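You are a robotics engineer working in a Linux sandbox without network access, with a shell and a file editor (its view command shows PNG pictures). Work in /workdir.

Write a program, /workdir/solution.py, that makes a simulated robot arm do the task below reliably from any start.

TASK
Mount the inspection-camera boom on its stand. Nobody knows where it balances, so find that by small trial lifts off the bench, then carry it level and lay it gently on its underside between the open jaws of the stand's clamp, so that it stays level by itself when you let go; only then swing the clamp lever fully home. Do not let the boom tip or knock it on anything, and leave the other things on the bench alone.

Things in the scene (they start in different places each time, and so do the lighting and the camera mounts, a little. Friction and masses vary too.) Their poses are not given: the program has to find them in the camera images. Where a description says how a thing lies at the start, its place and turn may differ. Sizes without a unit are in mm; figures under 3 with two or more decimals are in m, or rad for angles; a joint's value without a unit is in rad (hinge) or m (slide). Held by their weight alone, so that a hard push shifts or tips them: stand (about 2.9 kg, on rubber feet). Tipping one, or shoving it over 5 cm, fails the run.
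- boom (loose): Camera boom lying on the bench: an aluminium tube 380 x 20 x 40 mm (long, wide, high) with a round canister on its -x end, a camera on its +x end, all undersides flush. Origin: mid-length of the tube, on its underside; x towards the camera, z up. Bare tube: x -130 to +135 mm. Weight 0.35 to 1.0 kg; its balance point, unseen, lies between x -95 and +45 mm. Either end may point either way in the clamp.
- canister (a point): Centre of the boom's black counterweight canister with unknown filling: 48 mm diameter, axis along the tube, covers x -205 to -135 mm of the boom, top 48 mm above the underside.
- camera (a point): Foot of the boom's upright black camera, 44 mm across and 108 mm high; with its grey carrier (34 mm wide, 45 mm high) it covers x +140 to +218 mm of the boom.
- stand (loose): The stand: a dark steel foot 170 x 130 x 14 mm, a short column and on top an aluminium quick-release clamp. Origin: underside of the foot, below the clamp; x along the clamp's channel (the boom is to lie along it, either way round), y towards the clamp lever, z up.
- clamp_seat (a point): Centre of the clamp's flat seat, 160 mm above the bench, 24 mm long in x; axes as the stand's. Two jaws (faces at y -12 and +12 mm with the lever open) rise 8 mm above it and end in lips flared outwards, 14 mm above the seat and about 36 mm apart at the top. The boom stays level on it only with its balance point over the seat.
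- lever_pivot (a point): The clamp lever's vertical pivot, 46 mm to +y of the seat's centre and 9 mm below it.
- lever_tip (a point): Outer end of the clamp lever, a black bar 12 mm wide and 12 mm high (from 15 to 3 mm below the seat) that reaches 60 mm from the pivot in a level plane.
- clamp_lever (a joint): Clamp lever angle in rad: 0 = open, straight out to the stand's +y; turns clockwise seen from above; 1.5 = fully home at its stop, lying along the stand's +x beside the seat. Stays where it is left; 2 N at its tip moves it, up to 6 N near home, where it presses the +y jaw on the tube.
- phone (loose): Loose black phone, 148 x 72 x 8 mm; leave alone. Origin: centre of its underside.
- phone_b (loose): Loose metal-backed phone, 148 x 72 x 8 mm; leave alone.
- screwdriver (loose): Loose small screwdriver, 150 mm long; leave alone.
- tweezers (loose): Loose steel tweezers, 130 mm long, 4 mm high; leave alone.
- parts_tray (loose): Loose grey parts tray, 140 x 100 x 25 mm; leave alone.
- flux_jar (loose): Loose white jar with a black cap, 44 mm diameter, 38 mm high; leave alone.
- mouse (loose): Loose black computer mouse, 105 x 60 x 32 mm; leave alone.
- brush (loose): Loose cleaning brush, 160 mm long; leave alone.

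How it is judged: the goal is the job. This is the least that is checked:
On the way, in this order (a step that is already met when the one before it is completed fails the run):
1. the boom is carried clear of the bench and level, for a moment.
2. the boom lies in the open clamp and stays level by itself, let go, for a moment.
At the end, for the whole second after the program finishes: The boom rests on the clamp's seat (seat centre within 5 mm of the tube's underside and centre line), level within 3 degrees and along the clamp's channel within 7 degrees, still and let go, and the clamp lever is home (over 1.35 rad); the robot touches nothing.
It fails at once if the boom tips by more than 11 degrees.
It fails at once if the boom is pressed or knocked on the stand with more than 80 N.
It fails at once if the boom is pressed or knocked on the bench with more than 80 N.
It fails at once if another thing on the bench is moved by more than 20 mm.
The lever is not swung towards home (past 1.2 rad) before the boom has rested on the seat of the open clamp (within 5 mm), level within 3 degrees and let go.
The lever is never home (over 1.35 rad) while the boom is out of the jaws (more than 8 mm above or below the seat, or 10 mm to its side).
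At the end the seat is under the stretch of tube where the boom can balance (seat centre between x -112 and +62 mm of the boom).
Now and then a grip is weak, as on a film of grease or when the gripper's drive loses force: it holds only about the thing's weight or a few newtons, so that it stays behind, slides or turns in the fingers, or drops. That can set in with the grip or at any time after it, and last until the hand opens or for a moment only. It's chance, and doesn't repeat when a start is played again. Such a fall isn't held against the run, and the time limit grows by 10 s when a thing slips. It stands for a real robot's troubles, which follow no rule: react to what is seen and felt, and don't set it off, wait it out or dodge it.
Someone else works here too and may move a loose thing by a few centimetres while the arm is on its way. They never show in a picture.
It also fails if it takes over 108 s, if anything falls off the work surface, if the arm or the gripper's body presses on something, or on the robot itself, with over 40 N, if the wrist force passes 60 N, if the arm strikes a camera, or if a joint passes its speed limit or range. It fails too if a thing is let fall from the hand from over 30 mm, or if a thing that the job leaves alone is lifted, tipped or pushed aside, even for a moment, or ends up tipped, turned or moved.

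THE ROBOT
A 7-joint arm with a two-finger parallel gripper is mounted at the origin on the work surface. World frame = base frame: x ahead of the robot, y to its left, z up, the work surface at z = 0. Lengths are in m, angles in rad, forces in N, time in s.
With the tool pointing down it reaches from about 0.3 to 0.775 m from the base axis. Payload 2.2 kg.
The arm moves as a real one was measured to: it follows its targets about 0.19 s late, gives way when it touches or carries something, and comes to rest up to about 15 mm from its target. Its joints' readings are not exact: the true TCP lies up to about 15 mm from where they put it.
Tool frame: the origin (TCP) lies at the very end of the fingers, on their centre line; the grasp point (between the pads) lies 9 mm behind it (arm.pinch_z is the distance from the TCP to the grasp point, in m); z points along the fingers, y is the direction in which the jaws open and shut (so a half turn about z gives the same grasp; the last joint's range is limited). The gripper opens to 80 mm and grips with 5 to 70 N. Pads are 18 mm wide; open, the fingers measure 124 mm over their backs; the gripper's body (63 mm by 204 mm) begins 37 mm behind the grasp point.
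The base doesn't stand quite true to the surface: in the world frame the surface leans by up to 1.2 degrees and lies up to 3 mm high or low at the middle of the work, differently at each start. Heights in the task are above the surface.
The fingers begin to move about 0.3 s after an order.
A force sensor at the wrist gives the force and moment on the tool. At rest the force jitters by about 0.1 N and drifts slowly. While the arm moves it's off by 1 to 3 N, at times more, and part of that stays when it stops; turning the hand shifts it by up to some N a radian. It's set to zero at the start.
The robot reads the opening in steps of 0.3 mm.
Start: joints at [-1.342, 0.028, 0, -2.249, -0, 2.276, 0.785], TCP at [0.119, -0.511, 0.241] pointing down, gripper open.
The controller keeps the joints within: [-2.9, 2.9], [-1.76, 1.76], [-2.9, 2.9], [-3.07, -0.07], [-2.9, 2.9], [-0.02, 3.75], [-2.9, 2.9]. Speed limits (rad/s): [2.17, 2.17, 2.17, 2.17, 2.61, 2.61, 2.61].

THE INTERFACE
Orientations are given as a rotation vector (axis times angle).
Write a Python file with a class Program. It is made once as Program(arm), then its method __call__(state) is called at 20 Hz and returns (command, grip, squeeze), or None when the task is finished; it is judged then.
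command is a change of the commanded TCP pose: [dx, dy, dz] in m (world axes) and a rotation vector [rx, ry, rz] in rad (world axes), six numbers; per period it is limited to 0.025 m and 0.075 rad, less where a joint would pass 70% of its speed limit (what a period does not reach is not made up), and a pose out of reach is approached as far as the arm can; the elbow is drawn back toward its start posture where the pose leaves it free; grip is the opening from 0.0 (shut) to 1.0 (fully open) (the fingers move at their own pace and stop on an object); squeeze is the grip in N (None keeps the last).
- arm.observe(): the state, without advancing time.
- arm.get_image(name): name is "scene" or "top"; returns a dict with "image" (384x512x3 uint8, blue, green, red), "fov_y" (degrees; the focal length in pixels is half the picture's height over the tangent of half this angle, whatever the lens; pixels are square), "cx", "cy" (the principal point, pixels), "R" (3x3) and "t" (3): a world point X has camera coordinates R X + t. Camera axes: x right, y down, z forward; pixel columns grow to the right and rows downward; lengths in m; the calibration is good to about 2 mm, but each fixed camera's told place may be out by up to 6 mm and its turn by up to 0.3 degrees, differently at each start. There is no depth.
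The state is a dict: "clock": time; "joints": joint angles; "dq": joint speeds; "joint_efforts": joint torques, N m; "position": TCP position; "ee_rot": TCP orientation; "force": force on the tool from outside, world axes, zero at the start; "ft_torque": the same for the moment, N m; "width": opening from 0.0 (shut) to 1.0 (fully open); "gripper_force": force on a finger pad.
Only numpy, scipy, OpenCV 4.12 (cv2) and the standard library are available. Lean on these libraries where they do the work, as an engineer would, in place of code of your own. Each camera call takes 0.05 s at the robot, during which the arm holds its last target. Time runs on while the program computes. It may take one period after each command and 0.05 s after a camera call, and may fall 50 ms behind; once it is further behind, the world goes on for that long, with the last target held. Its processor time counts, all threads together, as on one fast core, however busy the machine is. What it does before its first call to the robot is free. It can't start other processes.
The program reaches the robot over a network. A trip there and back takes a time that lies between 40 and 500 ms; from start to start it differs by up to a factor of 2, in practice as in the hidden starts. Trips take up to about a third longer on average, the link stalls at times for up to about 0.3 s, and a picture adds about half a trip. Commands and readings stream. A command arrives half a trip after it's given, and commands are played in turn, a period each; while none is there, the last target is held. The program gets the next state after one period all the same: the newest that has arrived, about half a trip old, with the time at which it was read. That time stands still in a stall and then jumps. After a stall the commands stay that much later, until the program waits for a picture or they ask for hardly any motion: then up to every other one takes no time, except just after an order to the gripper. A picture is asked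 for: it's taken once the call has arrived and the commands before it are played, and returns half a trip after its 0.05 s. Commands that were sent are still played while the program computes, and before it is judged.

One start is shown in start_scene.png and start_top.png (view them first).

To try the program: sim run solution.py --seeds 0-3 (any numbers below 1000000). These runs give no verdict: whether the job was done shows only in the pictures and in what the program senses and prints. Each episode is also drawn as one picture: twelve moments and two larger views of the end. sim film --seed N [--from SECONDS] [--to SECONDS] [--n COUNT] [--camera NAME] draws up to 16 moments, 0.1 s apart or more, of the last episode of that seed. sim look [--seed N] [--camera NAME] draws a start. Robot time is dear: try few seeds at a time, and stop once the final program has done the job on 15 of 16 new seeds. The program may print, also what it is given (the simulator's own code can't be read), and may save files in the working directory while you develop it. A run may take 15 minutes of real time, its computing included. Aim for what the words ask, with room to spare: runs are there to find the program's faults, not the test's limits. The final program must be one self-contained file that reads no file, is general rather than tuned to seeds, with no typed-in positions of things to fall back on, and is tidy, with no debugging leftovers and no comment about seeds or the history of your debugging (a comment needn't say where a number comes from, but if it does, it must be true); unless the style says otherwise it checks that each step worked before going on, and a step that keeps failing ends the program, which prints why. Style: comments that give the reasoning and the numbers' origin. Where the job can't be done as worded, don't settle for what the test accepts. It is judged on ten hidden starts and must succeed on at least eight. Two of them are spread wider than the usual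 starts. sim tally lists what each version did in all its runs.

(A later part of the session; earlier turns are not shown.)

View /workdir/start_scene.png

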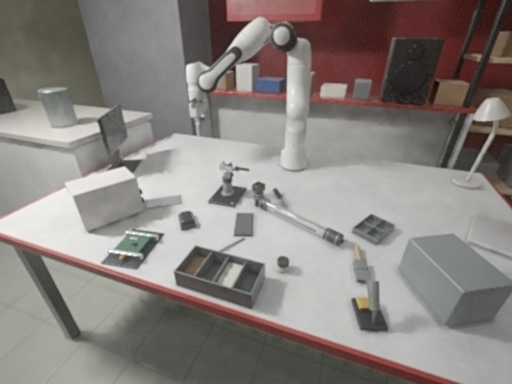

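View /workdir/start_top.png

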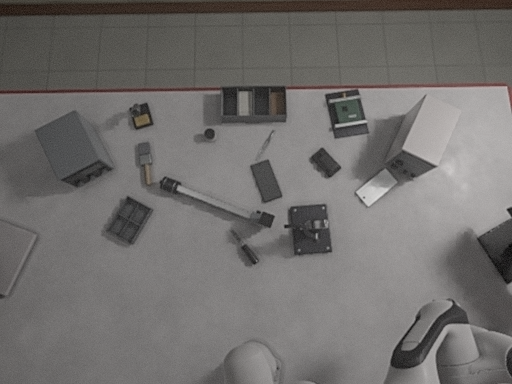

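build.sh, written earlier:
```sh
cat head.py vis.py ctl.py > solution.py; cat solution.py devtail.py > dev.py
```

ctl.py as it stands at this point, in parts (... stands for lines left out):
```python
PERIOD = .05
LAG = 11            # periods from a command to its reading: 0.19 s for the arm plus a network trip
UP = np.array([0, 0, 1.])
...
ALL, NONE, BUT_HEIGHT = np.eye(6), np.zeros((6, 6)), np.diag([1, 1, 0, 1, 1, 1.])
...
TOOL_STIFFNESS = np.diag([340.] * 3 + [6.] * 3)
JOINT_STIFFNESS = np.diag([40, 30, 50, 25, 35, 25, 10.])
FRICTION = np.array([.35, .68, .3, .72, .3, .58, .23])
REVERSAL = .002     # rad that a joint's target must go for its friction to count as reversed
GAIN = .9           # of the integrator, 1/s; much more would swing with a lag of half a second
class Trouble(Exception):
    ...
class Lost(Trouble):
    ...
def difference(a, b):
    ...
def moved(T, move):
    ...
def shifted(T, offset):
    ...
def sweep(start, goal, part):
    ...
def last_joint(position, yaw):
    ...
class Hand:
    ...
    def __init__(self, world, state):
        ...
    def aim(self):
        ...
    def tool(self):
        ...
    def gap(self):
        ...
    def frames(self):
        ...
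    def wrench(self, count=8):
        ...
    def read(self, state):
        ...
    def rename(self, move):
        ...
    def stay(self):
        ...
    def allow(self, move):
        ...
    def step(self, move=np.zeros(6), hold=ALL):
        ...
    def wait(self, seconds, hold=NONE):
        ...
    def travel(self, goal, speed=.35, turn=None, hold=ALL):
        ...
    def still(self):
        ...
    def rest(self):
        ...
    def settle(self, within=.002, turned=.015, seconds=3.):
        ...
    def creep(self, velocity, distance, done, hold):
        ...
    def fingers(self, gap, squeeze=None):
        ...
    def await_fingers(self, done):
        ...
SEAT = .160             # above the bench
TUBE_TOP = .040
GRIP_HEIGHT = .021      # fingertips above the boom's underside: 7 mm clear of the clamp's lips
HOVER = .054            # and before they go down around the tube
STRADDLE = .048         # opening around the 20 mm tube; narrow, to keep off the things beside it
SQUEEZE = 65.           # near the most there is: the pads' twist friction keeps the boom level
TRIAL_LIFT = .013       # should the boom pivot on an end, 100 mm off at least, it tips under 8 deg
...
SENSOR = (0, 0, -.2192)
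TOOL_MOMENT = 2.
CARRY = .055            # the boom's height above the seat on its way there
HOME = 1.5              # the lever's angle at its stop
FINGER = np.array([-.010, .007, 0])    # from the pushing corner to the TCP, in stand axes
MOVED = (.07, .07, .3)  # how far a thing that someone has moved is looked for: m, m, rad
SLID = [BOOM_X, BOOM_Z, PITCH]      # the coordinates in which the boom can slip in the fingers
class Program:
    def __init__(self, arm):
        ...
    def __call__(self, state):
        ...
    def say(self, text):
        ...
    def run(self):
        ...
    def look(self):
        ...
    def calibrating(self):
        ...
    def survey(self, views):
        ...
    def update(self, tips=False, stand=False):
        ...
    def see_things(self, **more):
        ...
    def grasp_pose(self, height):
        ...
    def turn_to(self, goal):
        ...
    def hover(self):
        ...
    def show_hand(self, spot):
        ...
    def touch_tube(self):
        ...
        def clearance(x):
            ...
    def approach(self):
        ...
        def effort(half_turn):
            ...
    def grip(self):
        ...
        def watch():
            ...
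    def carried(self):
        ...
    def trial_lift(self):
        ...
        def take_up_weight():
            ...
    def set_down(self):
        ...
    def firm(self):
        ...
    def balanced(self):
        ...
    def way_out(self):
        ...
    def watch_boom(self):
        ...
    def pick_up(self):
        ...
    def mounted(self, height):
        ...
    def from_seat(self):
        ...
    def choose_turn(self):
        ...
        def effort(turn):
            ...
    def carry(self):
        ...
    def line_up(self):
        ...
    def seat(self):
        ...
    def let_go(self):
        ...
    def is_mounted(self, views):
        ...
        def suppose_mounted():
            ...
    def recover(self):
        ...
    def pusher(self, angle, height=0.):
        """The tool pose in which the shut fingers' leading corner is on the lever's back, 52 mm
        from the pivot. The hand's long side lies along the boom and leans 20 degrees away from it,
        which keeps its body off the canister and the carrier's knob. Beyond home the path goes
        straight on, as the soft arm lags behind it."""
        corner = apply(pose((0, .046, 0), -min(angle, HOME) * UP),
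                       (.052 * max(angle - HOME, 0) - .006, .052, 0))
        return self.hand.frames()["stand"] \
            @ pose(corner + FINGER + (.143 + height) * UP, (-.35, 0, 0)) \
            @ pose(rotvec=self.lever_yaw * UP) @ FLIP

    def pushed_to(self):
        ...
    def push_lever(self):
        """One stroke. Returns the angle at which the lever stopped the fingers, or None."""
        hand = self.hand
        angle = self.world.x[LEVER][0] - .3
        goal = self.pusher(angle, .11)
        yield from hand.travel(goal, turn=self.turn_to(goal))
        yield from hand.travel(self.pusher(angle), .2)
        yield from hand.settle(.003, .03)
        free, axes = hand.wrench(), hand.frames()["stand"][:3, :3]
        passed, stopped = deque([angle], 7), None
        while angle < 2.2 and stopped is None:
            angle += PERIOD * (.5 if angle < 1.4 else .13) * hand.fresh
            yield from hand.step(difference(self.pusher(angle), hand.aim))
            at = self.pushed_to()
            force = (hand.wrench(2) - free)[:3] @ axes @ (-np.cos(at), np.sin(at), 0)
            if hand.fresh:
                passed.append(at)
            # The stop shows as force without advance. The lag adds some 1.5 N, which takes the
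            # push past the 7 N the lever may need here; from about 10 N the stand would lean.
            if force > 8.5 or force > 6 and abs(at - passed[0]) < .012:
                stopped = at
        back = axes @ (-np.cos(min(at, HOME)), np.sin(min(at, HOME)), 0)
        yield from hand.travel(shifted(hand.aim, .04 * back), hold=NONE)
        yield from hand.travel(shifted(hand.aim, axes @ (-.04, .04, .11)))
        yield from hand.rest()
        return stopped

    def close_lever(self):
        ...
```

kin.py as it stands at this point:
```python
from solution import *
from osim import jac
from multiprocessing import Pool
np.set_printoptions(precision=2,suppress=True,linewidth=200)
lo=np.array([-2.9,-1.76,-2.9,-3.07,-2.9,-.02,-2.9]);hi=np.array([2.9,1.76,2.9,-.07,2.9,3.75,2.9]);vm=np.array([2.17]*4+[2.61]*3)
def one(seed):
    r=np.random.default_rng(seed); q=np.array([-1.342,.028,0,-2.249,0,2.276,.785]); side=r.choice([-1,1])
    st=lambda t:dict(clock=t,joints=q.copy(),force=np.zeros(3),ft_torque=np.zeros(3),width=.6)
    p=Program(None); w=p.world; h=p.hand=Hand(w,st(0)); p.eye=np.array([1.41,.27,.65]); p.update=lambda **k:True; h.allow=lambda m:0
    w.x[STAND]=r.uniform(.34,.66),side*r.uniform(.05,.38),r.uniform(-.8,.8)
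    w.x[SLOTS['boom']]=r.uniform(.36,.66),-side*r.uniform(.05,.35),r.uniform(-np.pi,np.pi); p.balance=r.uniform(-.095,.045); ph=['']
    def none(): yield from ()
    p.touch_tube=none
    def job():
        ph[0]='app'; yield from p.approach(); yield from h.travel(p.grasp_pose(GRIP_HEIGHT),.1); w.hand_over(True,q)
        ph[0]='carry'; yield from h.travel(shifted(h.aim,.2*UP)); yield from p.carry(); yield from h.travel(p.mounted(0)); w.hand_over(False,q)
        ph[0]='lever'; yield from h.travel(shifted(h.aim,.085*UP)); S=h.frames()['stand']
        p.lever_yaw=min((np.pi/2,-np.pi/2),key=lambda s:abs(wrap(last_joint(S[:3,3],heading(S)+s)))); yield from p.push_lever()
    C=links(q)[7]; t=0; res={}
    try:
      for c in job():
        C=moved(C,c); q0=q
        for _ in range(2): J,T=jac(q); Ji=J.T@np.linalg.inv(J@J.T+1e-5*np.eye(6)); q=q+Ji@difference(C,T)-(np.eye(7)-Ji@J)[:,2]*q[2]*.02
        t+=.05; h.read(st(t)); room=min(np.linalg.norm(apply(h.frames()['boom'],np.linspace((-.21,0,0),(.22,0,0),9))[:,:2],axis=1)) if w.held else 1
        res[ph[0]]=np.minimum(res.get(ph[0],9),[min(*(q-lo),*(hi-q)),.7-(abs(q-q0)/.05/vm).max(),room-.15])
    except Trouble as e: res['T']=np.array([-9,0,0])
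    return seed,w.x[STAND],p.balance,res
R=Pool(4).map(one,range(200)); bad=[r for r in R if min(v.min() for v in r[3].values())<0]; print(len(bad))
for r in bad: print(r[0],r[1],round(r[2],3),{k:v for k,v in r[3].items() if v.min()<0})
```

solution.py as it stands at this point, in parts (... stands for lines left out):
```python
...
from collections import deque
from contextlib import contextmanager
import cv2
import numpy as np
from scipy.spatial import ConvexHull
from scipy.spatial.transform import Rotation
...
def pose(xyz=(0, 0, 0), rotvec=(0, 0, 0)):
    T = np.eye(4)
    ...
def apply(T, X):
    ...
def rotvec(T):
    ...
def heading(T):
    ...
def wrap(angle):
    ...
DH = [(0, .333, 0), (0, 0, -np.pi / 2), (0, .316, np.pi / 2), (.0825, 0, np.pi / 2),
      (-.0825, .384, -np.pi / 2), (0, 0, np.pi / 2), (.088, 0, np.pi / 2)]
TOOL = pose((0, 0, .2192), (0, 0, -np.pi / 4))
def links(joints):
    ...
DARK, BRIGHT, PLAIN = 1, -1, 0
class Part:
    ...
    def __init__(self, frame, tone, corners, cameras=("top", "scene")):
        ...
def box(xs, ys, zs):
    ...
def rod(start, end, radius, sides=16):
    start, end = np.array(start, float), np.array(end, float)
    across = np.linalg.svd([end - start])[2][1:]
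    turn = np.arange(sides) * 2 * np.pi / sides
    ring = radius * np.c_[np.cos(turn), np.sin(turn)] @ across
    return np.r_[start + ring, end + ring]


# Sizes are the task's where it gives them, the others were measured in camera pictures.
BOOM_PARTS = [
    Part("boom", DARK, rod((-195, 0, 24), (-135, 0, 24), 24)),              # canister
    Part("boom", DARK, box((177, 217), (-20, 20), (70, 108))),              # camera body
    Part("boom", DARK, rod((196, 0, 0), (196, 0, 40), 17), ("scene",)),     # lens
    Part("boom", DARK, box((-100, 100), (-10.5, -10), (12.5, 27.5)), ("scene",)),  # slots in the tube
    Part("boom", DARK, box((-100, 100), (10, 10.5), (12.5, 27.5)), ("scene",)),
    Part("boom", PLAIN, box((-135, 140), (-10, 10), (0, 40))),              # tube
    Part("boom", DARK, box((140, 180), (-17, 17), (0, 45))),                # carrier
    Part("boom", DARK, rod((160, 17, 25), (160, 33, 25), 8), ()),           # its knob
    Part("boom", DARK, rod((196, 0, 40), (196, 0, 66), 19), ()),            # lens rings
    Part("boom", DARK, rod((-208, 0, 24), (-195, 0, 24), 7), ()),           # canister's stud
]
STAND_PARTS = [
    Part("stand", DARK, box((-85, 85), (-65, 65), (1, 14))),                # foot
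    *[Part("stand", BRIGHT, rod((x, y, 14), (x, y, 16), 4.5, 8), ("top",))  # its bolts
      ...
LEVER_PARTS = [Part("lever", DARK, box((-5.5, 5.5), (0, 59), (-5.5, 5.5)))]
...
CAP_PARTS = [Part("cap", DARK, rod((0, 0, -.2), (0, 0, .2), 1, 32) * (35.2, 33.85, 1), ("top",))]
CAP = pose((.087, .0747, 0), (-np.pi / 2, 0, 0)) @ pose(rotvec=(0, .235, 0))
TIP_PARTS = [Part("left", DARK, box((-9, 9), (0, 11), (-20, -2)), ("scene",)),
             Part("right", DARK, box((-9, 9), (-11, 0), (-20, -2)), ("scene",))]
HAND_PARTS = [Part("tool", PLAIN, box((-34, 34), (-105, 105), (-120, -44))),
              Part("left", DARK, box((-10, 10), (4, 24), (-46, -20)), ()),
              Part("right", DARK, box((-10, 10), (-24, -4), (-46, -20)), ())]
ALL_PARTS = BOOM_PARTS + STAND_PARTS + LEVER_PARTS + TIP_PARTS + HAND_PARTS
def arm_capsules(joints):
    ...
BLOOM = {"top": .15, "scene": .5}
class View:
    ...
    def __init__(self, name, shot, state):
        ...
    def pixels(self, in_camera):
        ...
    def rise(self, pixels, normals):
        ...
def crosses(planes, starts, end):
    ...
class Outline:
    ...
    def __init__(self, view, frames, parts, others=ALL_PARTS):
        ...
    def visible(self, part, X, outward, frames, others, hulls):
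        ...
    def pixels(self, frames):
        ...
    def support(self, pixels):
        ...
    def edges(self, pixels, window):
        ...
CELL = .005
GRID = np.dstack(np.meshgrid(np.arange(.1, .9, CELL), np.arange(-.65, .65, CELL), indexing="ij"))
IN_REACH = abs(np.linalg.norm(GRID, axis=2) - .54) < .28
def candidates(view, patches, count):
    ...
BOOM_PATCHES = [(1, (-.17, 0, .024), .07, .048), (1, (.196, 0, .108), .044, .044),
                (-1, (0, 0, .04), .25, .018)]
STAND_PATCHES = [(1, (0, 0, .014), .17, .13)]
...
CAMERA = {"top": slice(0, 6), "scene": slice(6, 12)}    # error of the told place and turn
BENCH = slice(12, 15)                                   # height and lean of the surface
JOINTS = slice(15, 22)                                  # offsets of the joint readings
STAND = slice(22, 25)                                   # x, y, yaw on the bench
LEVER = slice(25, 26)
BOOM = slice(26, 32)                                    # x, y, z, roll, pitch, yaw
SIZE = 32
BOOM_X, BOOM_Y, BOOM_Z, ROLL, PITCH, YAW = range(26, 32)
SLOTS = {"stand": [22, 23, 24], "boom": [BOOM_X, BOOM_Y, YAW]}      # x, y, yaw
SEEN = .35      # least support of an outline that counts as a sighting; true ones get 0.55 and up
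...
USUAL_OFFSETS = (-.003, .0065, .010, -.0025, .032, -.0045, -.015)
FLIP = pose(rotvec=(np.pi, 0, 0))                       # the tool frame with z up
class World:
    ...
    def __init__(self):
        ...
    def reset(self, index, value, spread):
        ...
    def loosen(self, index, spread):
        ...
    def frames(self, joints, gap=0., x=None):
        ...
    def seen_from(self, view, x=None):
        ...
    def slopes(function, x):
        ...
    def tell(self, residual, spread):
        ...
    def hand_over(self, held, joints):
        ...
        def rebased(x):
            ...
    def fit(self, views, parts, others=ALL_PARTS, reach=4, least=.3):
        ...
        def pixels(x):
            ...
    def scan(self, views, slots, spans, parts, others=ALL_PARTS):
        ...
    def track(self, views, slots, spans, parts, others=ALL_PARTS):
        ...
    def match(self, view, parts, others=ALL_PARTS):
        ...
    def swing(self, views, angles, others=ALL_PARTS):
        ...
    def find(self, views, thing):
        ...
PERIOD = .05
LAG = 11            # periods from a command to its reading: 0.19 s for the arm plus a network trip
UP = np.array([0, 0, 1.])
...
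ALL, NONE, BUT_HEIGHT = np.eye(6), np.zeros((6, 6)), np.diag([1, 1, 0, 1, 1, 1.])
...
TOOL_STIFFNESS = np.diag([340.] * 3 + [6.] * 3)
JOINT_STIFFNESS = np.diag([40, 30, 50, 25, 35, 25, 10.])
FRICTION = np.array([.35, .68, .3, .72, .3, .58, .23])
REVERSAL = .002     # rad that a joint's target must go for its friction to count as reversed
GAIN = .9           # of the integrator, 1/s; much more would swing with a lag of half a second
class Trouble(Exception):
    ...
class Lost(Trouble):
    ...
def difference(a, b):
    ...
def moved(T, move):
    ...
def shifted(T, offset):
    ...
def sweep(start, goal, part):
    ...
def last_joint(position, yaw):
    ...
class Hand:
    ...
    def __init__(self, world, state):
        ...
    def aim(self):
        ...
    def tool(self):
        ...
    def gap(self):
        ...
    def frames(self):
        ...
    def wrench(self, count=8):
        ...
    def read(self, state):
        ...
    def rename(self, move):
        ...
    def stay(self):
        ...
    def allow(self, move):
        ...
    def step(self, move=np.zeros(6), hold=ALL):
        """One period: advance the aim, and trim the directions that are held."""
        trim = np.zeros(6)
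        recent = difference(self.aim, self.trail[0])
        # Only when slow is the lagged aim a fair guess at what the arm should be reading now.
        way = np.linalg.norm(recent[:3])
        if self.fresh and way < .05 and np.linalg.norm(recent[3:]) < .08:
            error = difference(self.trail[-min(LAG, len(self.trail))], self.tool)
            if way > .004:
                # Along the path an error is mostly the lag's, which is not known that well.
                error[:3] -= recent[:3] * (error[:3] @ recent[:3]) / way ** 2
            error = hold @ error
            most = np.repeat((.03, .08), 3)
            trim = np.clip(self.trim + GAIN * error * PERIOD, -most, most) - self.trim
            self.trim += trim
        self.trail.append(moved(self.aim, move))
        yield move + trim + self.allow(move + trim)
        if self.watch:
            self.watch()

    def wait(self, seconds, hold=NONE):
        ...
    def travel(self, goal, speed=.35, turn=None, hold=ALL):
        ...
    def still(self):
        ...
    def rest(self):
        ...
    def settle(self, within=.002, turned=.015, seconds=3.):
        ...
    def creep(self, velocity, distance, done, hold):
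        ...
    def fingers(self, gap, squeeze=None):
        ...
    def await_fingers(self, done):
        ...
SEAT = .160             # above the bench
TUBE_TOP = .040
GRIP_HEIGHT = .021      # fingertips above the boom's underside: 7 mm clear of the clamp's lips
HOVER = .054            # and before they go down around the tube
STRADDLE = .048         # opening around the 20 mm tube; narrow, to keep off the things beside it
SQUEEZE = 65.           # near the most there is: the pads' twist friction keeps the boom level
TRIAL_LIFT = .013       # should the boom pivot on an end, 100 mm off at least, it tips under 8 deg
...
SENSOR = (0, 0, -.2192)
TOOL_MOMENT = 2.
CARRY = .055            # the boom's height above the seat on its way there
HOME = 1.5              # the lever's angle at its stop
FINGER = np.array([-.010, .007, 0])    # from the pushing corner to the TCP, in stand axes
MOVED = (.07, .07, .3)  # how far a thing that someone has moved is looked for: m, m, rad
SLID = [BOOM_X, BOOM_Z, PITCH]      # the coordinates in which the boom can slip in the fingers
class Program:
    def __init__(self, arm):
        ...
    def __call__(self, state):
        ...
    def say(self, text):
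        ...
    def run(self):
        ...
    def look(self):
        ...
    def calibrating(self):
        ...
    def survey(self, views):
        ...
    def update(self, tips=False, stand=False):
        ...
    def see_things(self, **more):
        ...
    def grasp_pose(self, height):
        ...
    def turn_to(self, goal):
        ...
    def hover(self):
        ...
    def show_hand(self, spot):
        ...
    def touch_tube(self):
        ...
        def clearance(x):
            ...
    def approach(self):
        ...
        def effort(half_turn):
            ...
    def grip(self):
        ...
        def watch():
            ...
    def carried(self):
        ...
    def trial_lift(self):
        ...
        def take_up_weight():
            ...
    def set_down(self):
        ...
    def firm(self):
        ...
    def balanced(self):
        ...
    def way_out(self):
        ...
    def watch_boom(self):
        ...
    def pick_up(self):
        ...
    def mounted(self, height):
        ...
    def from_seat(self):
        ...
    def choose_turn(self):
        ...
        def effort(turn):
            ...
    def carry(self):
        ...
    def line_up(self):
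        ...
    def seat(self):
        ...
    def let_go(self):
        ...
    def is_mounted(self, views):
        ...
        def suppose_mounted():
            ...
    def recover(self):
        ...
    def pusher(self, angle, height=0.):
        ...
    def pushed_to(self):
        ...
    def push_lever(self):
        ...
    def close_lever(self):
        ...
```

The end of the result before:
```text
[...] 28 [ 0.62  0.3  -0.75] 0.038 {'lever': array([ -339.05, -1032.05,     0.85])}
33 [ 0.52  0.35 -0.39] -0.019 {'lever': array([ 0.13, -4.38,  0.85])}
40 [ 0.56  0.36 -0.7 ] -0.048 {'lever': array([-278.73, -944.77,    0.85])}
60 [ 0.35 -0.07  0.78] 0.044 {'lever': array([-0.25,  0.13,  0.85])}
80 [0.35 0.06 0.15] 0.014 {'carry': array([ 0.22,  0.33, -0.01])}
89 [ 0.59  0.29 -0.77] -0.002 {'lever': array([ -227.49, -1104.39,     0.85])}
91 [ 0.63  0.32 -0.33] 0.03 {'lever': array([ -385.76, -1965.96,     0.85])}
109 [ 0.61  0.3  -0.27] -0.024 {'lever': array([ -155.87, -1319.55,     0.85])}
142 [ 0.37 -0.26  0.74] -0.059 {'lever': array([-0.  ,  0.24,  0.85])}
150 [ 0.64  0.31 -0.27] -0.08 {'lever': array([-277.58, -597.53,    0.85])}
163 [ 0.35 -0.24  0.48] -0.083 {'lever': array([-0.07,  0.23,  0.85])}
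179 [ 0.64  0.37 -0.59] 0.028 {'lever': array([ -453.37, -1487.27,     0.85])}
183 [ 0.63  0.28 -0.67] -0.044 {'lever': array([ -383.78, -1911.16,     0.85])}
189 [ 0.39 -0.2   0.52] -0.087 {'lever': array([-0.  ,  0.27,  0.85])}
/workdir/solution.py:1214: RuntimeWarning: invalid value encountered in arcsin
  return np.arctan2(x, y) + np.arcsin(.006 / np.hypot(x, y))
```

```bash
cd /workdir; python3 - <<'E'
s=open('ctl.py').read()
def rep(a,b):
    global s
    assert a in s,a
    s=s.replace(a,b)
rep('''The hand's long side lies along the boom and leans 20 degrees away from it,
        which keeps its body off the canister and the carrier's knob. Beyond home the path goes
        straight on, as the soft arm lags behind it."""''','''The hand's long side lies along the boom. As it comes near, it leans up to
        11 degrees away, which keeps its body 15 mm off the canister and above the carrier's knob;
        leaning sooner would cost reach. Beyond home the path goes straight on, as the soft arm
        lags behind it."""''')
rep("(-.35, 0, 0))","(-.2 * np.clip(angle / 1.3, 0, 1), 0, 0))")
rep("axes @ (-.04, .04, .11)","axes @ (-.03, 0, .08)"); rep(".04 * back",".035 * back")
rep("goal = self.pusher(angle, .11)","goal = self.pusher(angle, .1)")
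open('ctl.py','w').write(s)
E
sh build.sh; python3 kin.py; wc -l vis.py ctl.py; cat ctl.py | sed -n '200,800p'
```

```text
7
7 [ 0.63  0.31 -0.44] 0.02 {'lever': array([-0.13, -3.97,  0.85])}
28 [ 0.62  0.3  -0.75] 0.038 {'lever': array([-0.23, -8.08,  0.85])}
60 [ 0.35 -0.07  0.78] 0.044 {'lever': array([-0.08,  0.31,  0.85])}
80 [0.35 0.06 0.15] 0.014 {'carry': array([ 0.22,  0.33, -0.01])}
91 [ 0.63  0.32 -0.33] 0.03 {'lever': array([ -1.66, -23.1 ,   0.85])}
150 [ 0.64  0.31 -0.27] -0.08 {'lever': array([ -0.97, -21.07,   0.85])}
179 [ 0.64  0.37 -0.59] 0.028 {'lever': array([-352.03, -798.76,    0.85])}
  509 vis.py
  740 ctl.py
 1249 total


# ---------------------------------------------------------------- the job

SEAT = .160             # above the bench
TUBE_TOP = .040
GRIP_HEIGHT = .021      # fingertips above the boom's underside: 7 mm clear of the clamp's lips
HOVER = .054            # and before they go down around the tube
STRADDLE = .048         # opening around the 20 mm tube; narrow, to keep off the things beside it
SQUEEZE = 65.           # near the most there is: the pads' twist friction keeps the boom level
TRIAL_LIFT = .013       # should the boom pivot on an end, 100 mm off at least, it tips under 8 deg
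# The wrist sensor, from logged trial lifts: its moments are taken about the last joint's origin,
# and change as the tool itself leans (N m per rad).
SENSOR = (0, 0, -.2192)
TOOL_MOMENT = 2.
CARRY = .055            # the boom's height above the seat on its way there
HOME = 1.5              # the lever's angle at its stop
FINGER = np.array([-.010, .007, 0])    # from the pushing corner to the TCP, in stand axes
MOVED = (.07, .07, .3)  # how far a thing that someone has moved is looked for: m, m, rad
SLID = [BOOM_X, BOOM_Z, PITCH]      # the coordinates in which the boom can slip in the fingers


class Program:
    def __init__(self, arm):
        self.arm, self.world, self.hand = arm, World(), None
        # Boom x of the balance point. The first guess is off the middle of its range towards the
        # canister: a boom that balances there is a heavy one, and twists the grip most.
        self.balance = -.035
        self.estimates = []         # of the balance point, one from each clean trial lift
        self.weight = 0.
        self.measured = False       # whether the hand's place has been measured
        self.way_round = 0.         # of the boom in the clamp
        self.half_turn = 0.         # of the hand on the boom
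        self.lever_yaw = 0.         # of the hand at the lever
        self.parked = self.eye = None           # the tool's start pose, the scene camera's place
        self.picked_at = None                   # the tool's pose at the last grip,
        self.empty = self.empty_joints = None   # and the wrench and joints just before it
        self.job = self.run()

    def __call__(self, state):
        self.hand = self.hand or Hand(self.world, state)
        self.hand.read(state)
        try:
            return next(self.job), self.hand.opening, self.hand.squeeze
        except StopIteration:
            return None
        except Trouble as trouble:
            self.say("giving up: %s" % trouble)
            return None

    def say(self, text):
        print("%5.1f s  %s" % (self.hand.state["clock"], text))

    def run(self):
        self.parked = self.hand.aim
        self.survey(self.look())
        for _ in range(4):
            try:
                yield from self.approach()
                yield from self.pick_up()
                yield from self.carry()
                yield from self.seat()
                yield from self.let_go()
                break
            except Lost as lost:
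                self.say(lost)
                if (yield from self.recover()):
                    break
        else:
            raise Trouble("the boom was lost four times")
        yield from self.close_lever()
        self.say("done")

    # ---- looking

    def look(self):
        views = []
        for name in ("top", "scene"):
            shot = self.arm.get_image(name)
            self.hand.read(self.arm.observe())
            views.append(View(name, shot, self.hand.state))
        return views

    @contextmanager
    def calibrating(self):
        """While the estimate of the tool's place changes, the aim follows it."""
        before = self.hand.tool
        yield
        self.hand.rename(difference(self.hand.tool, before))

    def survey(self, views):
        self.eye = np.linalg.inv(views[1].mount)[:3, 3]
        for thing in ("stand", "boom"):
            support = self.world.find(views, thing)
            self.say("%s at %s, match %.2f" % (thing, self.world.x[SLOTS[thing]].round(3), support))
            if support < .5:
                raise Trouble("the %s is not to be seen standing on the bench" % thing)

    def update(self, tips=False, stand=False):
        """Take pictures and bring the hand, the boom and, if asked, the stand up to date.
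        Returns whether those things were seen."""
        world, views, seen = self.world, self.look(), True
        with self.calibrating():
            # The joints' offsets need not be quite the same from pose to pose.
            world.loosen(JOINTS, .0007)
            world.fit(views, CAP_PARTS, [], reach=8, least=.6)
            if stand:
                seen = world.track(views, SLOTS["stand"], MOVED, STAND_PARTS + LEVER_PARTS) > SEEN
            if world.held:
                world.loosen(SLID, (.0005, .0005, .005))
                seen &= world.track(views, SLID, (.01, .022, .2), BOOM_PARTS) > SEEN
            else:
                seen &= world.track(views, SLOTS["boom"], MOVED, BOOM_PARTS) > SEEN
            if tips:
                world.fit(views, TIP_PARTS, reach=3, least=.6)
        return seen

    def see_things(self, **more):
        if not self.update(**more):
            raise Lost("the pictures do not show things where they should be")

    # ---- picking up

    def grasp_pose(self, height):
        return self.hand.frames()["boom"] \
            @ pose((self.balance, 0, height), self.half_turn * UP) @ FLIP

    def turn_to(self, goal):
        """The change of heading to a goal that keeps the last joint within its range."""
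        now, then = (last_joint(T[:3, 3], 0) - wrap(last_joint(T[:3, 3], heading(T)))
                     for T in (self.hand.aim, goal))
        return then - now

    def hover(self):
        """Stop just above the tube, until a fresh picture agrees: someone may have moved it."""
        hand = self.hand
        for _ in range(3):
            yield from hand.travel(self.grasp_pose(HOVER))
            yield from hand.settle(.003, .03)
            self.see_things()
            if np.linalg.norm(difference(self.grasp_pose(HOVER), hand.tool)[:2]) < .006:
                return
        raise Trouble("the hand does not get above the tube")

    def show_hand(self, spot):
        """Stop above the boom with the jaws side-on to the scene camera, so that it sees both
        fingertips. At this height the hand's body clears the stand whichever way it is turned."""
        hand = self.hand
        sight = self.eye - spot
        facing = np.arctan2(sight[1], sight[0])
        facing += np.clip(wrap(heading(self.grasp_pose(0)) - facing), -.3, .3)
        above = pose(spot + SEAT * UP, facing * UP) @ FLIP
        hand.fingers(.03, 20)
        yield from hand.travel(shifted(above, .07 * UP), .5)
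        yield from hand.travel(above)
        yield from hand.rest()
        self.see_things(tips=True, stand=True)

    def touch_tube(self):
        """Height is what the cameras tell worst: feel for the tube's top with shut fingers."""
        hand, world = self.hand, self.world
        free = hand.wrench()[2]
        touched = yield from hand.creep(-.013 * UP, HOVER - TUBE_TOP + .016,
                                        lambda: hand.wrench(2)[2] > free + 2, BUT_HEIGHT)
        joints = hand.state["joints"]

        def clearance(x):
            frames = world.frames(joints, x=x)
            return (np.linalg.inv(frames["boom"]) @ frames["tool"])[2, 3] - TUBE_TOP

        if not touched or abs(clearance(world.x)) > .009:
            raise Lost("the tube's top is not under the fingers")
        with self.calibrating():
            world.tell(clearance, .0008)

    def approach(self):
        """Bring the open fingers just above the tube, with the hand's place measured."""
        hand = self.hand
        frames = hand.frames()
        spot = apply(frames["boom"], (self.balance, 0, 0))
        channel = wrap(2 * heading(frames["stand"])) / 2

        def effort(half_turn):
            yaw = wrap(heading(frames["boom"]) + half_turn)
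            return abs(yaw - channel) + 10 * max(abs(last_joint(spot, yaw)) - 2.5, 0)

        self.half_turn = min((0, np.pi), key=effort)
        if not self.measured:
            yield from self.show_hand(spot)
            hand.fingers(0)
        goal = self.grasp_pose(SEAT if not self.measured else SEAT + .07)
        yield from hand.travel(goal, .5, self.turn_to(goal))
        yield from self.hover()
        if not self.measured:
            yield from self.touch_tube()
            self.measured = True
            hand.fingers(STRADDLE)
            yield from self.hover()
        yield from hand.await_fingers(lambda: hand.gap > STRADDLE - .003)

    def grip(self):
        """Close on the tube at the supposed balance point."""
        hand = self.hand
        free = hand.wrench()

        def watch():
            if np.linalg.norm((hand.wrench(2) - free)[:3]) > 5:
                raise Lost("the fingers met something on the way to the tube")

        hand.watch = watch
        yield from hand.travel(self.grasp_pose(GRIP_HEIGHT), .1)
        yield from hand.settle()
        hand.watch = None
        hand.fingers(0, SQUEEZE)
        # The fingers take 0.3 s to start: time to read the empty hand's wrench.
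        yield from hand.wait(.45)
        self.empty, self.empty_joints = hand.wrench(), hand.state["joints"]
        yield from hand.await_fingers(lambda: hand.gap < .023)
        yield from hand.wait(.2)
        if hand.gap < .017:
            raise Lost("the fingers closed on nothing")
        self.world.hand_over(True, hand.state["joints"])
        hand.stay()
        self.picked_at = hand.aim

    def carried(self):
        return self.empty[2] - self.hand.wrench(3)[2]

    def trial_lift(self):
        """Lift a little. Returns the weight felt, the boom x at which it acts, and the heights of
        the boom's two ends above the bench."""
        hand = self.hand

        def take_up_weight():
            hand.load = np.clip(self.carried(), 0, 11)

        hand.watch = take_up_weight
        yield from hand.travel(shifted(hand.aim, TRIAL_LIFT * UP), .05, hold=NONE)
        yield from hand.wait(.7)
        yield from hand.settle(.003, .01, 2)
        hand.watch = None
        yield from hand.wait(.3)
        load = hand.wrench()
        self.see_things(stand=True)
        load, frames = .75 * load + .25 * hand.wrench(2) - self.empty, hand.frames()
        # Gravity is square to the bench; it is the robot's base that leans.
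        up, axis, weight = frames["bench"][:3, 2], frames["tool"][:3, 2], -load[2]
        leaned = axis - self.world.frames(self.empty_joints)["tool"][:3, 2]
        moment = load[3:] - TOOL_MOMENT * np.cross(up, leaned)
        # The weight's line of action, followed down to the tube.
        plumb = apply(frames["tool"], SENSOR) + np.cross(moment, up) / max(weight, 1) \
            + SENSOR[2] * up
        local = apply(np.linalg.inv(frames["boom"]), plumb)
        ends = apply(np.linalg.inv(frames["bench"]) @ frames["boom"], [(-.2, 0, 0), (.21, 0, 0)])
        return weight, local[0], ends[:, 2]

    def set_down(self):
        hand = self.hand
        if hand.aim[2, 3] > self.picked_at[2, 3] + .03:
            yield from hand.travel(shifted(self.picked_at, .025 * UP), .25)
        yield from hand.travel(self.picked_at, .03, hold=BUT_HEIGHT)
        hand.load = 0
        yield from hand.wait(.7)
        if not (yield from hand.creep(-.01 * UP, .025, lambda: self.carried() < 1.5, NONE)):
            raise Trouble("the bench does not take the boom's weight")
        hand.fingers(STRADDLE)
        yield from hand.wait(.45)
        self.world.hand_over(False, hand.state["joints"])
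        yield from hand.await_fingers(lambda: hand.gap > STRADDLE - .006)

    def firm(self):
        """A sound grip reads within a few newtons of the squeeze asked for."""
        return self.hand.state["gripper_force"] > .85 * SQUEEZE

    def balanced(self):
        """Judge a trial lift, and move the supposed balance point accordingly. True if the boom
        hangs level from a firm grip at a balance point that two lifts agree on."""
        weight, x, ends = yield from self.trial_lift()
        frames = self.hand.frames()
        held_at, _, height = (np.linalg.inv(frames["boom"]) @ frames["tool"])[:3, 3]
        # The lightest boom weighs 3.4 N.
        if weight < 2.5 or height > GRIP_HEIGHT + .006 or not self.firm():
            self.say("the grip is weak")
            return False
        if ends.min() < .003:
            # The bench bore a share of the moment, so the balance point is further that way.
            self.say("one end stayed on the bench")
            if len(self.estimates) < 2:
                self.balance = np.clip(x + .01 * np.sign(ends[0] - ends[1]), -.1, .05)
            return False
        self.say("%.1f N, balance at %.0f mm, held at %.0f mm" % (weight, 1000 * x, 1000 * held_at))
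        # Repeated lifts scatter by about 2 mm, and the weight, which scales the offset, by 5%.
        self.estimates.append((x, 1 / (.002 ** 2 + (.05 * (x - held_at)) ** 2)))
        values, weights = zip(*self.estimates[-3:])
        self.weight, self.balance = weight, np.clip(np.average(values, weights=weights), -.1, .05)
        return len(values) > 1 and abs(self.balance - held_at) < .004 \
            and abs(x - self.balance) < .005 and abs(ends[0] - ends[1]) < .014

    def way_out(self):
        """The sideways step that leaves 50 mm between the rising boom and the clamp or lever."""
        frames = self.hand.frames()
        overhang = np.r_[apply(frames["lever"], np.linspace((0, 0, 0), (0, .06, 0), 4)),
                         apply(frames["stand"], [(0, -.03, SEAT), (-.045, 0, SEAT)])]
        points = apply(np.linalg.inv(frames["boom"]), overhang)[:, :2]
        away = np.clip(points, (-.21, 0), (.22, 0)) - points
        distance = np.linalg.norm(away, axis=1)
        step = away[distance.argmin()] / distance.min() * max(.024 + .05 - distance.min(), 0)
        return frames["boom"][:3, :2] @ step

    def watch_boom(self):
        if self.hand.gap < .016:
            raise Lost("the boom has left the hand")

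    def pick_up(self):
        """Trial lifts until the grip is balanced, then up to above the clamp's height."""
        hand = self.hand
        for _ in range(7):
            yield from self.grip()
            if (yield from self.balanced()):
                hand.watch, aside = self.watch_boom, self.way_out()
                if aside.any():
                    yield from hand.travel(shifted(hand.aim, .02 * UP), .2)
                    yield from hand.travel(shifted(hand.aim, aside + .015 * UP), .2)
                rise = self.mounted(CARRY)[2, 3] - hand.aim[2, 3]
                yield from hand.travel(shifted(hand.aim, rise * UP), .25)
                if self.firm() or aside.any():
                    return
                self.say("the grip has gone weak")
            yield from self.set_down()
            hand.watch = None
        raise Trouble("no firm, balanced grip in seven trial lifts")

    # ---- mounting

    def mounted(self, height):
        """The tool pose that puts the boom's balance point this high above the seat."""
        frames = self.hand.frames()
        boom = frames["stand"] @ pose((0, 0, SEAT + height), self.way_round * UP) \
            @ pose((-self.balance, 0, 0))
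        return boom @ np.linalg.inv(frames["boom"]) @ frames["tool"]

    def from_seat(self):
        """Where the boom's underside is below its balance point, from the seat, in stand axes."""
        frames = self.hand.frames()
        return apply(np.linalg.inv(frames["stand"]) @ frames["boom"], (self.balance, 0, 0)) \
            - SEAT * UP

    def choose_turn(self):
        """Of the two ways round, take the one with less turning, unless the last joint or the room
        between the boom's ends and the robot's base forbids it."""
        frames = self.hand.frames()
        part = np.linspace(0, 1, 12)
        path = sweep(frames["tool"][:3, 3], frames["stand"][:3, 3], part)[:, :2]
        nearest = wrap(2 * (heading(frames["stand"]) - heading(frames["boom"]))) / 2
        joint = self.hand.state["joints"][6] + last_joint(path[-1], 0) - last_joint(path[0], 0)

        def effort(turn):
            yaws = heading(frames["boom"]) + part * turn
            room = min(np.linalg.norm(path + (end - self.balance) * np.c_[np.cos(yaws), np.sin(yaws)],
                                      axis=1).min() for end in (-.21, .22))
            return abs(turn) + 100 * max(.18 - room, 0) + 100 * max(abs(joint - turn) - 2.7, 0)

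        turn = min(nearest + np.pi * np.arange(-1, 2), key=effort)
        self.way_round = np.pi * round((heading(frames["boom"]) + turn
                                        - heading(frames["stand"])) / np.pi)
        return turn

    def carry(self):
        turn = self.choose_turn()
        yield from self.hand.travel(self.mounted(CARRY), .3, turn)
        yield from self.hand.rest()

    def line_up(self):
        """Hover 12 mm over the lips, until fresh pictures agree that the boom is in line. Should
        it have slid or turned in the fingers, the hand makes up for that."""
        hand = self.hand
        for _ in range(5):
            seen = self.update(stand=True)
            self.watch_boom()
            if not seen:
                yield from hand.wait(.3)
                continue
            error = difference(self.mounted(.026), hand.tool)
            if np.linalg.norm(error[:2]) > .015:
                yield from hand.travel(self.mounted(max(self.from_seat()[2], .04)), .15)
            yield from hand.travel(self.mounted(.026), .1)
            if np.linalg.norm(error[:3]) < .005 and np.linalg.norm(error[3:]) < .035:
                return
            yield from hand.settle()
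        raise Trouble("the pictures do not show the boom in line with the clamp")

    def seat(self):
        """Lower the boom between the jaws until the seat bears it."""
        hand = self.hand
        for _ in range(3):
            yield from self.line_up()
            hanging, axes = hand.wrench(), hand.frames()["stand"][:3, :3]
            for _ in range(120):
                push = (hand.wrench(2) - hanging)[:3] @ axes
                if push[2] > (1.5 if self.from_seat()[2] < .005 else self.weight + 2):
                    break
                # Where a flared lip pushes the tube sideways, go with it.
                touching = np.linalg.norm(push) > 1.2
                velocity = axes @ (0, np.clip(.003 * push[1], -.006, .006) * touching, -.013)
                yield from hand.step(np.r_[velocity * PERIOD, 0, 0, 0] * hand.fresh,
                                     NONE if touching else BUT_HEIGHT)
            # Hand the weight over to the seat, so that nothing jumps when the fingers open.
            hand.load = 0
            yield from hand.travel(shifted(hand.aim, ((hand.tool - hand.aim)[2, 3] - .001) * UP),
                                   .05, hold=NONE)
            yield from hand.wait(.6)
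            load = hand.wrench(4) - hanging
            # On the lips the tube would be 8 mm up or more; the seat reaches 12 mm either way.
            along, _, height = self.from_seat()
            if height < .006 and abs(along) < .006 and load[2] > .4 * self.weight:
                return
            self.say("the boom did not reach the seat")
            hand.load = self.weight
            yield from hand.travel(self.mounted(.03), .08, hold=NONE)
            yield from hand.settle()
        raise Trouble("the boom does not go into the clamp")

    def let_go(self):
        hand, world = self.hand, self.world
        hand.watch = None
        hand.fingers(STRADDLE)
        yield from hand.wait(.3)
        world.hand_over(False, hand.state["joints"])
        yield from hand.await_fingers(lambda: hand.gap > STRADDLE - .006)
        # High enough for the hand to turn over the boom's camera.
        yield from hand.travel(shifted(hand.aim, .085 * UP), .25)
        yield from hand.rest()
        if not self.is_mounted(self.look()):
            raise Lost("the boom did not stay level on the seat")

    def is_mounted(self, views):
        """Whether the pictures show the boom lying level in the clamp."""
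        world = self.world

        def suppose_mounted():
            x, y, yaw = world.x[STAND] + (0, 0, self.way_round)
            world.reset(BOOM, (x - self.balance * np.cos(yaw), y - self.balance * np.sin(yaw), SEAT,
                               0, 0, yaw), (.004, .004, .002, 0, .02, .03))

        with self.calibrating():
            suppose_mounted()       # so that the edges of the stand that it hides are left out
            world.track(views, SLOTS["stand"], MOVED, STAND_PARTS)
            suppose_mounted()
            support = world.track(views, SLID, (0, .02, .2), BOOM_PARTS)
        pitch, place = world.x[PITCH], self.from_seat()
        self.say("boom seen at %s mm from the seat, %.1f deg off level, match %.2f"
                 % ((1000 * place).round(1), np.degrees(pitch), support))
        return support > SEEN and abs(pitch) < np.radians(3) and abs(place[1:]).max() < .007

    def recover(self):
        """Clear the cameras' view and find the boom again. True if it lies in the clamp."""
        hand, world = self.hand, self.world
        near_seat = np.linalg.norm(self.from_seat()) < .07
        hand.watch = None
        if world.held and hand.gap > .016:
            yield from self.set_down()
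        hand.load, world.held = 0, False
        hand.fingers(STRADDLE)
        yield from hand.travel(shifted(hand.aim, max(.27 - hand.aim[2, 3], .02) * UP))
        if near_seat:
            yield from hand.rest()
            if self.is_mounted(self.look()):
                return True
        goal = shifted(self.parked, .06 * UP)
        yield from hand.travel(goal, .5, self.turn_to(goal))
        yield from hand.rest()
        world.reset(BOOM, 0, 0)
        with self.calibrating():
            self.survey(self.look())
        return False

    # ---- the lever

    def pusher(self, angle, height=0.):
        """The tool pose in which the shut fingers' leading corner is on the lever's back, 52 mm
        from the pivot. The hand's long side lies along the boom. As it comes near, it leans up to
        11 degrees away, which keeps its body 15 mm off the canister and above the carrier's knob;
        leaning sooner would cost reach. Beyond home the path goes straight on, as the soft arm
        lags behind it."""
        corner = apply(pose((0, .046, 0), -min(angle, HOME) * UP),
                       (.052 * max(angle - HOME, 0) - .006, .052, 0))
        return self.hand.frames()["stand"] \
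            @ pose(corner + FINGER + (.143 + height) * UP, (-.2 * np.clip(angle / 1.3, 0, 1), 0, 0)) \
            @ pose(rotvec=self.lever_yaw * UP) @ FLIP

    def pushed_to(self):
        """The lever angle that the fingers' place stands for."""
        frames = self.hand.frames()
        x, y, _ = (np.linalg.inv(frames["stand"]) @ frames["tool"])[:3, 3] - FINGER - (0, .046, 0)
        return np.arctan2(x, y) + np.arcsin(.006 / np.hypot(x, y))

    def push_lever(self):
        """One stroke. Returns the angle at which the lever stopped the fingers, or None."""
        hand = self.hand
        angle = self.world.x[LEVER][0] - .3
        goal = self.pusher(angle, .1)
        yield from hand.travel(goal, turn=self.turn_to(goal))
        yield from hand.travel(self.pusher(angle), .2)
        yield from hand.settle(.003, .03)
        free, axes = hand.wrench(), hand.frames()["stand"][:3, :3]
        passed, stopped = deque([angle], 7), None
        while angle < 2.2 and stopped is None:
            angle += PERIOD * (.5 if angle < 1.4 else .13) * hand.fresh
            yield from hand.step(difference(self.pusher(angle), hand.aim))
            at = self.pushed_to()
            force = (hand.wrench(2) - free)[:3] @ axes @ (-np.cos(at), np.sin(at), 0)
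            if hand.fresh:
                passed.append(at)
            # The stop shows as force without advance. The lag adds some 1.5 N, which takes the
            # push past the 7 N the lever may need here; from about 10 N the stand would lean.
            if force > 8.5 or force > 6 and abs(at - passed[0]) < .012:
                stopped = at
        back = axes @ (-np.cos(min(at, HOME)), np.sin(min(at, HOME)), 0)
        yield from hand.travel(shifted(hand.aim, .035 * back), hold=NONE)
        yield from hand.travel(shifted(hand.aim, axes @ (-.03, 0, .08)))
        yield from hand.rest()
        return stopped

    def close_lever(self):
        hand, world = self.hand, self.world
        hand.fingers(0, 40)
        stand = hand.frames()["stand"]
        self.lever_yaw = min((np.pi / 2, -np.pi / 2), key=lambda side: abs(
            wrap(last_joint(stand[:3, 3], heading(stand) + side))))
        for _ in range(3):
            stopped = yield from self.push_lever()
            views = self.look()
            if not self.is_mounted(views):
                raise Trouble("the boom no longer lies level in the clamp")
            if stopped is not None and abs(stopped - HOME) < .13:
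                self.say("the lever is at its stop, %.2f rad by the fingers' place" % stopped)
                return
            self.say("the lever did not go home")
            # Starting too early only costs time, so allow for a poor sighting.
            world.x[LEVER] = max(world.swing(views, np.arange(0, 1.5, .05))[1] - .3, 0)
        raise Trouble("the lever does not go home")
```

```bash
cd /workdir; python3 - <<'E'
s=open('ctl.py').read()
def rep(a,b):
    global s
    assert a in s,a
    s=s.replace(a,b)
a=s.index("    def pusher("); b=s.index("    def pushed_to")
s=s[:a]+'''    def pusher(self, angle, height=0.):
        """The tool pose in which the shut fingers' leading corner is on the lever's back, 52 mm
        from the pivot. Beyond home the path goes straight on, as the soft arm lags behind it."""
        stand = self.hand.frames()["stand"]
        corner = apply(pose((0, .046, 0), -min(angle, HOME) * UP),
                       (.052 * max(angle - HOME, 0) - .006, .052, 0))
        # The hand's long side lies along the boom. Near home it leans 11 degrees away, which keeps
        # its body 15 mm off the canister and above the carrier's knob. Where the open lever is at
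        # the edge of the arm's reach (0.775 m), it starts by leaning the other way.
        inwards = np.interp(np.linalg.norm(apply(stand, (0, .1, 0))), (.72, .79), (0, .3))
        lean = np.interp(angle, (0, 1.3), (inwards, -.2))
        return stand @ pose(corner + FINGER + (.143 + height) * UP, (lean, 0, 0)) \\
            @ pose(rotvec=self.lever_yaw * UP) @ FLIP

'''+s[b:]
rep("np.linalg.norm(recent[3:]) < .08","np.linalg.norm(recent[3:]) < .1")
a=s.index("    def update(self"); b=s.index("    # ---- picking up")
s=s[:a]+'''    def update(self, tips=False):
        """Take pictures and bring the hand, the boom and the stand up to date.
        Returns whether the boom and whether the stand was seen."""
        world, views = self.world, self.look()
        with self.calibrating():
            # The joints' offsets need not be quite the same from pose to pose.
            world.loosen(JOINTS, .0007)
            world.fit(views, CAP_PARTS, [], reach=8, least=.6)
            stand = world.track(views, SLOTS["stand"], MOVED, STAND_PARTS + LEVER_PARTS)
            if world.held:
                world.loosen(SLID, (.0005, .0005, .005))
                boom = world.track(views, SLID, (.01, .022, .2), BOOM_PARTS)
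            else:
                boom = world.track(views, SLOTS["boom"], MOVED, BOOM_PARTS)
            if tips:
                world.fit(views, TIP_PARTS, reach=3, least=.6)
        return boom > SEEN, stand > SEEN

    def see_boom(self, tips=False):
        if not self.update(tips)[0]:
            raise Lost("the pictures do not show the boom where it should be")

'''+s[b:]
s=s.replace("see_things(tips=True, stand=True)","see_boom(tips=True)").replace("see_things(stand=True)","see_boom()").replace("see_things()","see_boom()").replace("seen = self.update(stand=True)","seen = all(self.update())")
rep('''            hand.load = np.clip(self.carried(), 0, 11)
''','''            self.watch_boom()
            hand.load = np.clip(self.carried(), 0, 11)
''')
rep('''            room = min(np.linalg.norm(path + (end - self.balance) * np.c_[np.cos(yaws), np.sin(yaws)],
                                      axis=1).min() for end in (-.21, .22))
''','''            along = np.c_[np.cos(yaws), np.sin(yaws)]
            room = min(np.linalg.norm(path + (end - self.balance) * along, axis=1).min()
                       for end in (-.21, .22))
''')
rep('''                if self.firm() or aside.any():''','''                # After a step aside the way back down is no quicker than the way on.
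                if self.firm() or aside.any():''')
s=s.replace("# After a step aside the way back down is no quicker than the way on.","# After a step aside, the straight way back down would pass too near the lever.")
rep('''            yield from hand.travel(self.mounted(.026), .1)
            if np''','''            yield from hand.travel(self.mounted(.026), .1)
            # What is left within these bounds, the integrator takes out on the way down.
            if np''')
rep("self.say(\"%.1f N, balance at %.0f mm, held at %.0f mm\" % (weight, 1000 * x, 1000 * held_at))","self.say(\"%.1f N, balance at %.0f mm, held at %.0f\" % (weight, 1000 * x, 1000 * held_at))")
open('ctl.py','w').write(s)
s=open('vis.py').read()
rep('''    Part("boom", DARK, box((-100, 100), (-10.5, -10), (12.5, 27.5)), ("scene",)),  # slots in the tube
''','''    # The slots along the tube, as wide as they look through the blur.
    Part("boom", DARK, box((-100, 100), (-10.5, -10), (12.5, 27.5)), ("scene",)),
''')
open('vis.py','w').write(s)
E
sh build.sh; awk 'length>100{print FILENAME": "FNR}' solution.py; sed -i 's/lambda \*\*k:True/lambda *a,**k:(True,True)/' kin.py; python3 kin.py; md5sum solution.py; sim run solution.py --seeds 100-103
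```

```text
7
7 [ 0.63  0.31 -0.44] 0.02 {'lever': array([ 0.28, -0.96,  0.85])}
28 [ 0.62  0.3  -0.75] 0.038 {'lever': array([ 0.07, -3.64,  0.85])}
60 [ 0.35 -0.07  0.78] 0.044 {'lever': array([-0.08,  0.31,  0.85])}
80 [0.35 0.06 0.15] 0.014 {'carry': array([ 0.22,  0.33, -0.01])}
91 [ 0.63  0.32 -0.33] 0.03 {'lever': array([ -0.87, -14.57,   0.85])}
150 [ 0.64  0.31 -0.27] -0.08 {'lever': array([-0.29, -6.73,  0.85])}
179 [ 0.64  0.37 -0.59] 0.028 {'lever': array([ -477.57, -1167.98,     0.85])}
e52d1f8061fa717b8996f10b0f780261  solution.py
seed 100: ran (75.38 s, 2.96 s of it while the program computed)
  peaks (forces smoothed over 0.04 s; joint_speed as a share of its limit): {'wrist_N': 9.32, 'joint_speed': 0.36}
  printed:
      0.5 s  stand at [0.466 0.264 0.245], match 0.93
      0.5 s  boom at [ 0.549 -0.202  0.267], match 0.65
     20.1 s  one end stayed on the bench
     28.5 s  8.0 N, balance at -76 mm, held at -62
     36.5 s  the grip is weak
     44.6 s  8.1 N, balance at -75 mm, held at -76
     60.0 s  boom seen at [ 2.3 -1.1 -0.4] mm from the seat, 0.2 deg off level, match 0.66
     73.9 s  boom seen at [ 2.1 -0.8 -1.4] mm from the seat, -0.1 deg off level, match 0.69
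     73.9 s  the lever is at its stop, 1.48 rad by the fingers' place
     73.9 s  done
seed 101: ran (66.54 s, 1.89 s of it while the program computed)
  peaks (forces smoothed over 0.04 s; joint_speed as a share of its limit): {'wrist_N': 8.79, 'joint_speed': 0.44}
  printed:
      0.9 s  stand at [ 0.402 -0.301 -0.023], match 0.95
      0.9 s  boom at [0.549 0.195 5.279], match 0.76
     23.9 s  4.6 N, balance at 26 mm, held at -35
     33.2 s  4.6 N, balance at 26 mm, held at 26
     49.6 s  boom seen at [ 0.9 -0.5  1.1] mm from the seat, -0.3 deg off level, match 0.76
     65.0 s  boom seen at [ 1.3 -1.9  0.7] mm from the seat, -0.4 deg off level, match 0.77
     65.0 s  the lever is at its stop, 1.50 rad by the fingers' place
     65.0 s  done
seed 102: ran (65.08 s, 2.53 s of it while the program computed)
  peaks (forces smoothed over 0.04 s; joint_speed as a share of its limit): {'wrist_N': 7.89, 'joint_speed': 0.41}; upsets: ['boom was moved 26 mm at 3.7 s']
  printed:
      0.6 s  stand at [0.536 0.33  0.04 ], match 0.97
      0.6 s  boom at [ 0.527 -0.158  4.889], match 0.75
     23.2 s  4.8 N, balance at -1 mm, held at -36
     31.7 s  4.8 N, balance at 1 mm, held at -1
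     48.4 s  boom seen at [1.6 0.7 0.5] mm from the seat, -0.1 deg off level, match 0.80
     63.6 s  boom seen at [ 1.5 -1.6  0.4] mm from the seat, -0.0 deg off level, match 0.81
     63.6 s  the lever is at its stop, 1.50 rad by the fingers' place
     63.6 s  done
seed 103: ran (62.13 s, 2.26 s of it while the program computed)
  peaks (forces smoothed over 0.04 s; joint_speed as a share of its limit): {'wrist_N': 7.67, 'joint_speed': 0.6}; upsets: ['boom was moved 18 mm at 3.9 s']
  printed:
      0.6 s  stand at [ 0.581 -0.305  0.095], match 0.95
      0.6 s  boom at [0.464 0.071 1.936], match 0.70
     21.4 s  6.5 N, balance at -31 mm, held at -35
     29.3 s  7.2 N, balance at -22 mm, held at -31
     45.6 s  boom seen at [-0.6 -1.7  2.1] mm from the seat, -0.3 deg off level, match 0.79
     60.7 s  boom seen at [-0.4 -1.2  1.1] mm from the seat, 0.3 deg off level, match 0.81
     60.7 s  the lever is at its stop, 1.47 rad by the fingers' place
     60.7 s  done
seed 100 drawn, picture: /workdir/pics/film_42_100.png
seed 101 drawn, picture: /workdir/pics/film_42_101.png
seed 102 drawn, picture: /workdir/pics/film_42_102.png
seed 103 drawn, picture: /workdir/pics/film_42_103.png
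4 run
```

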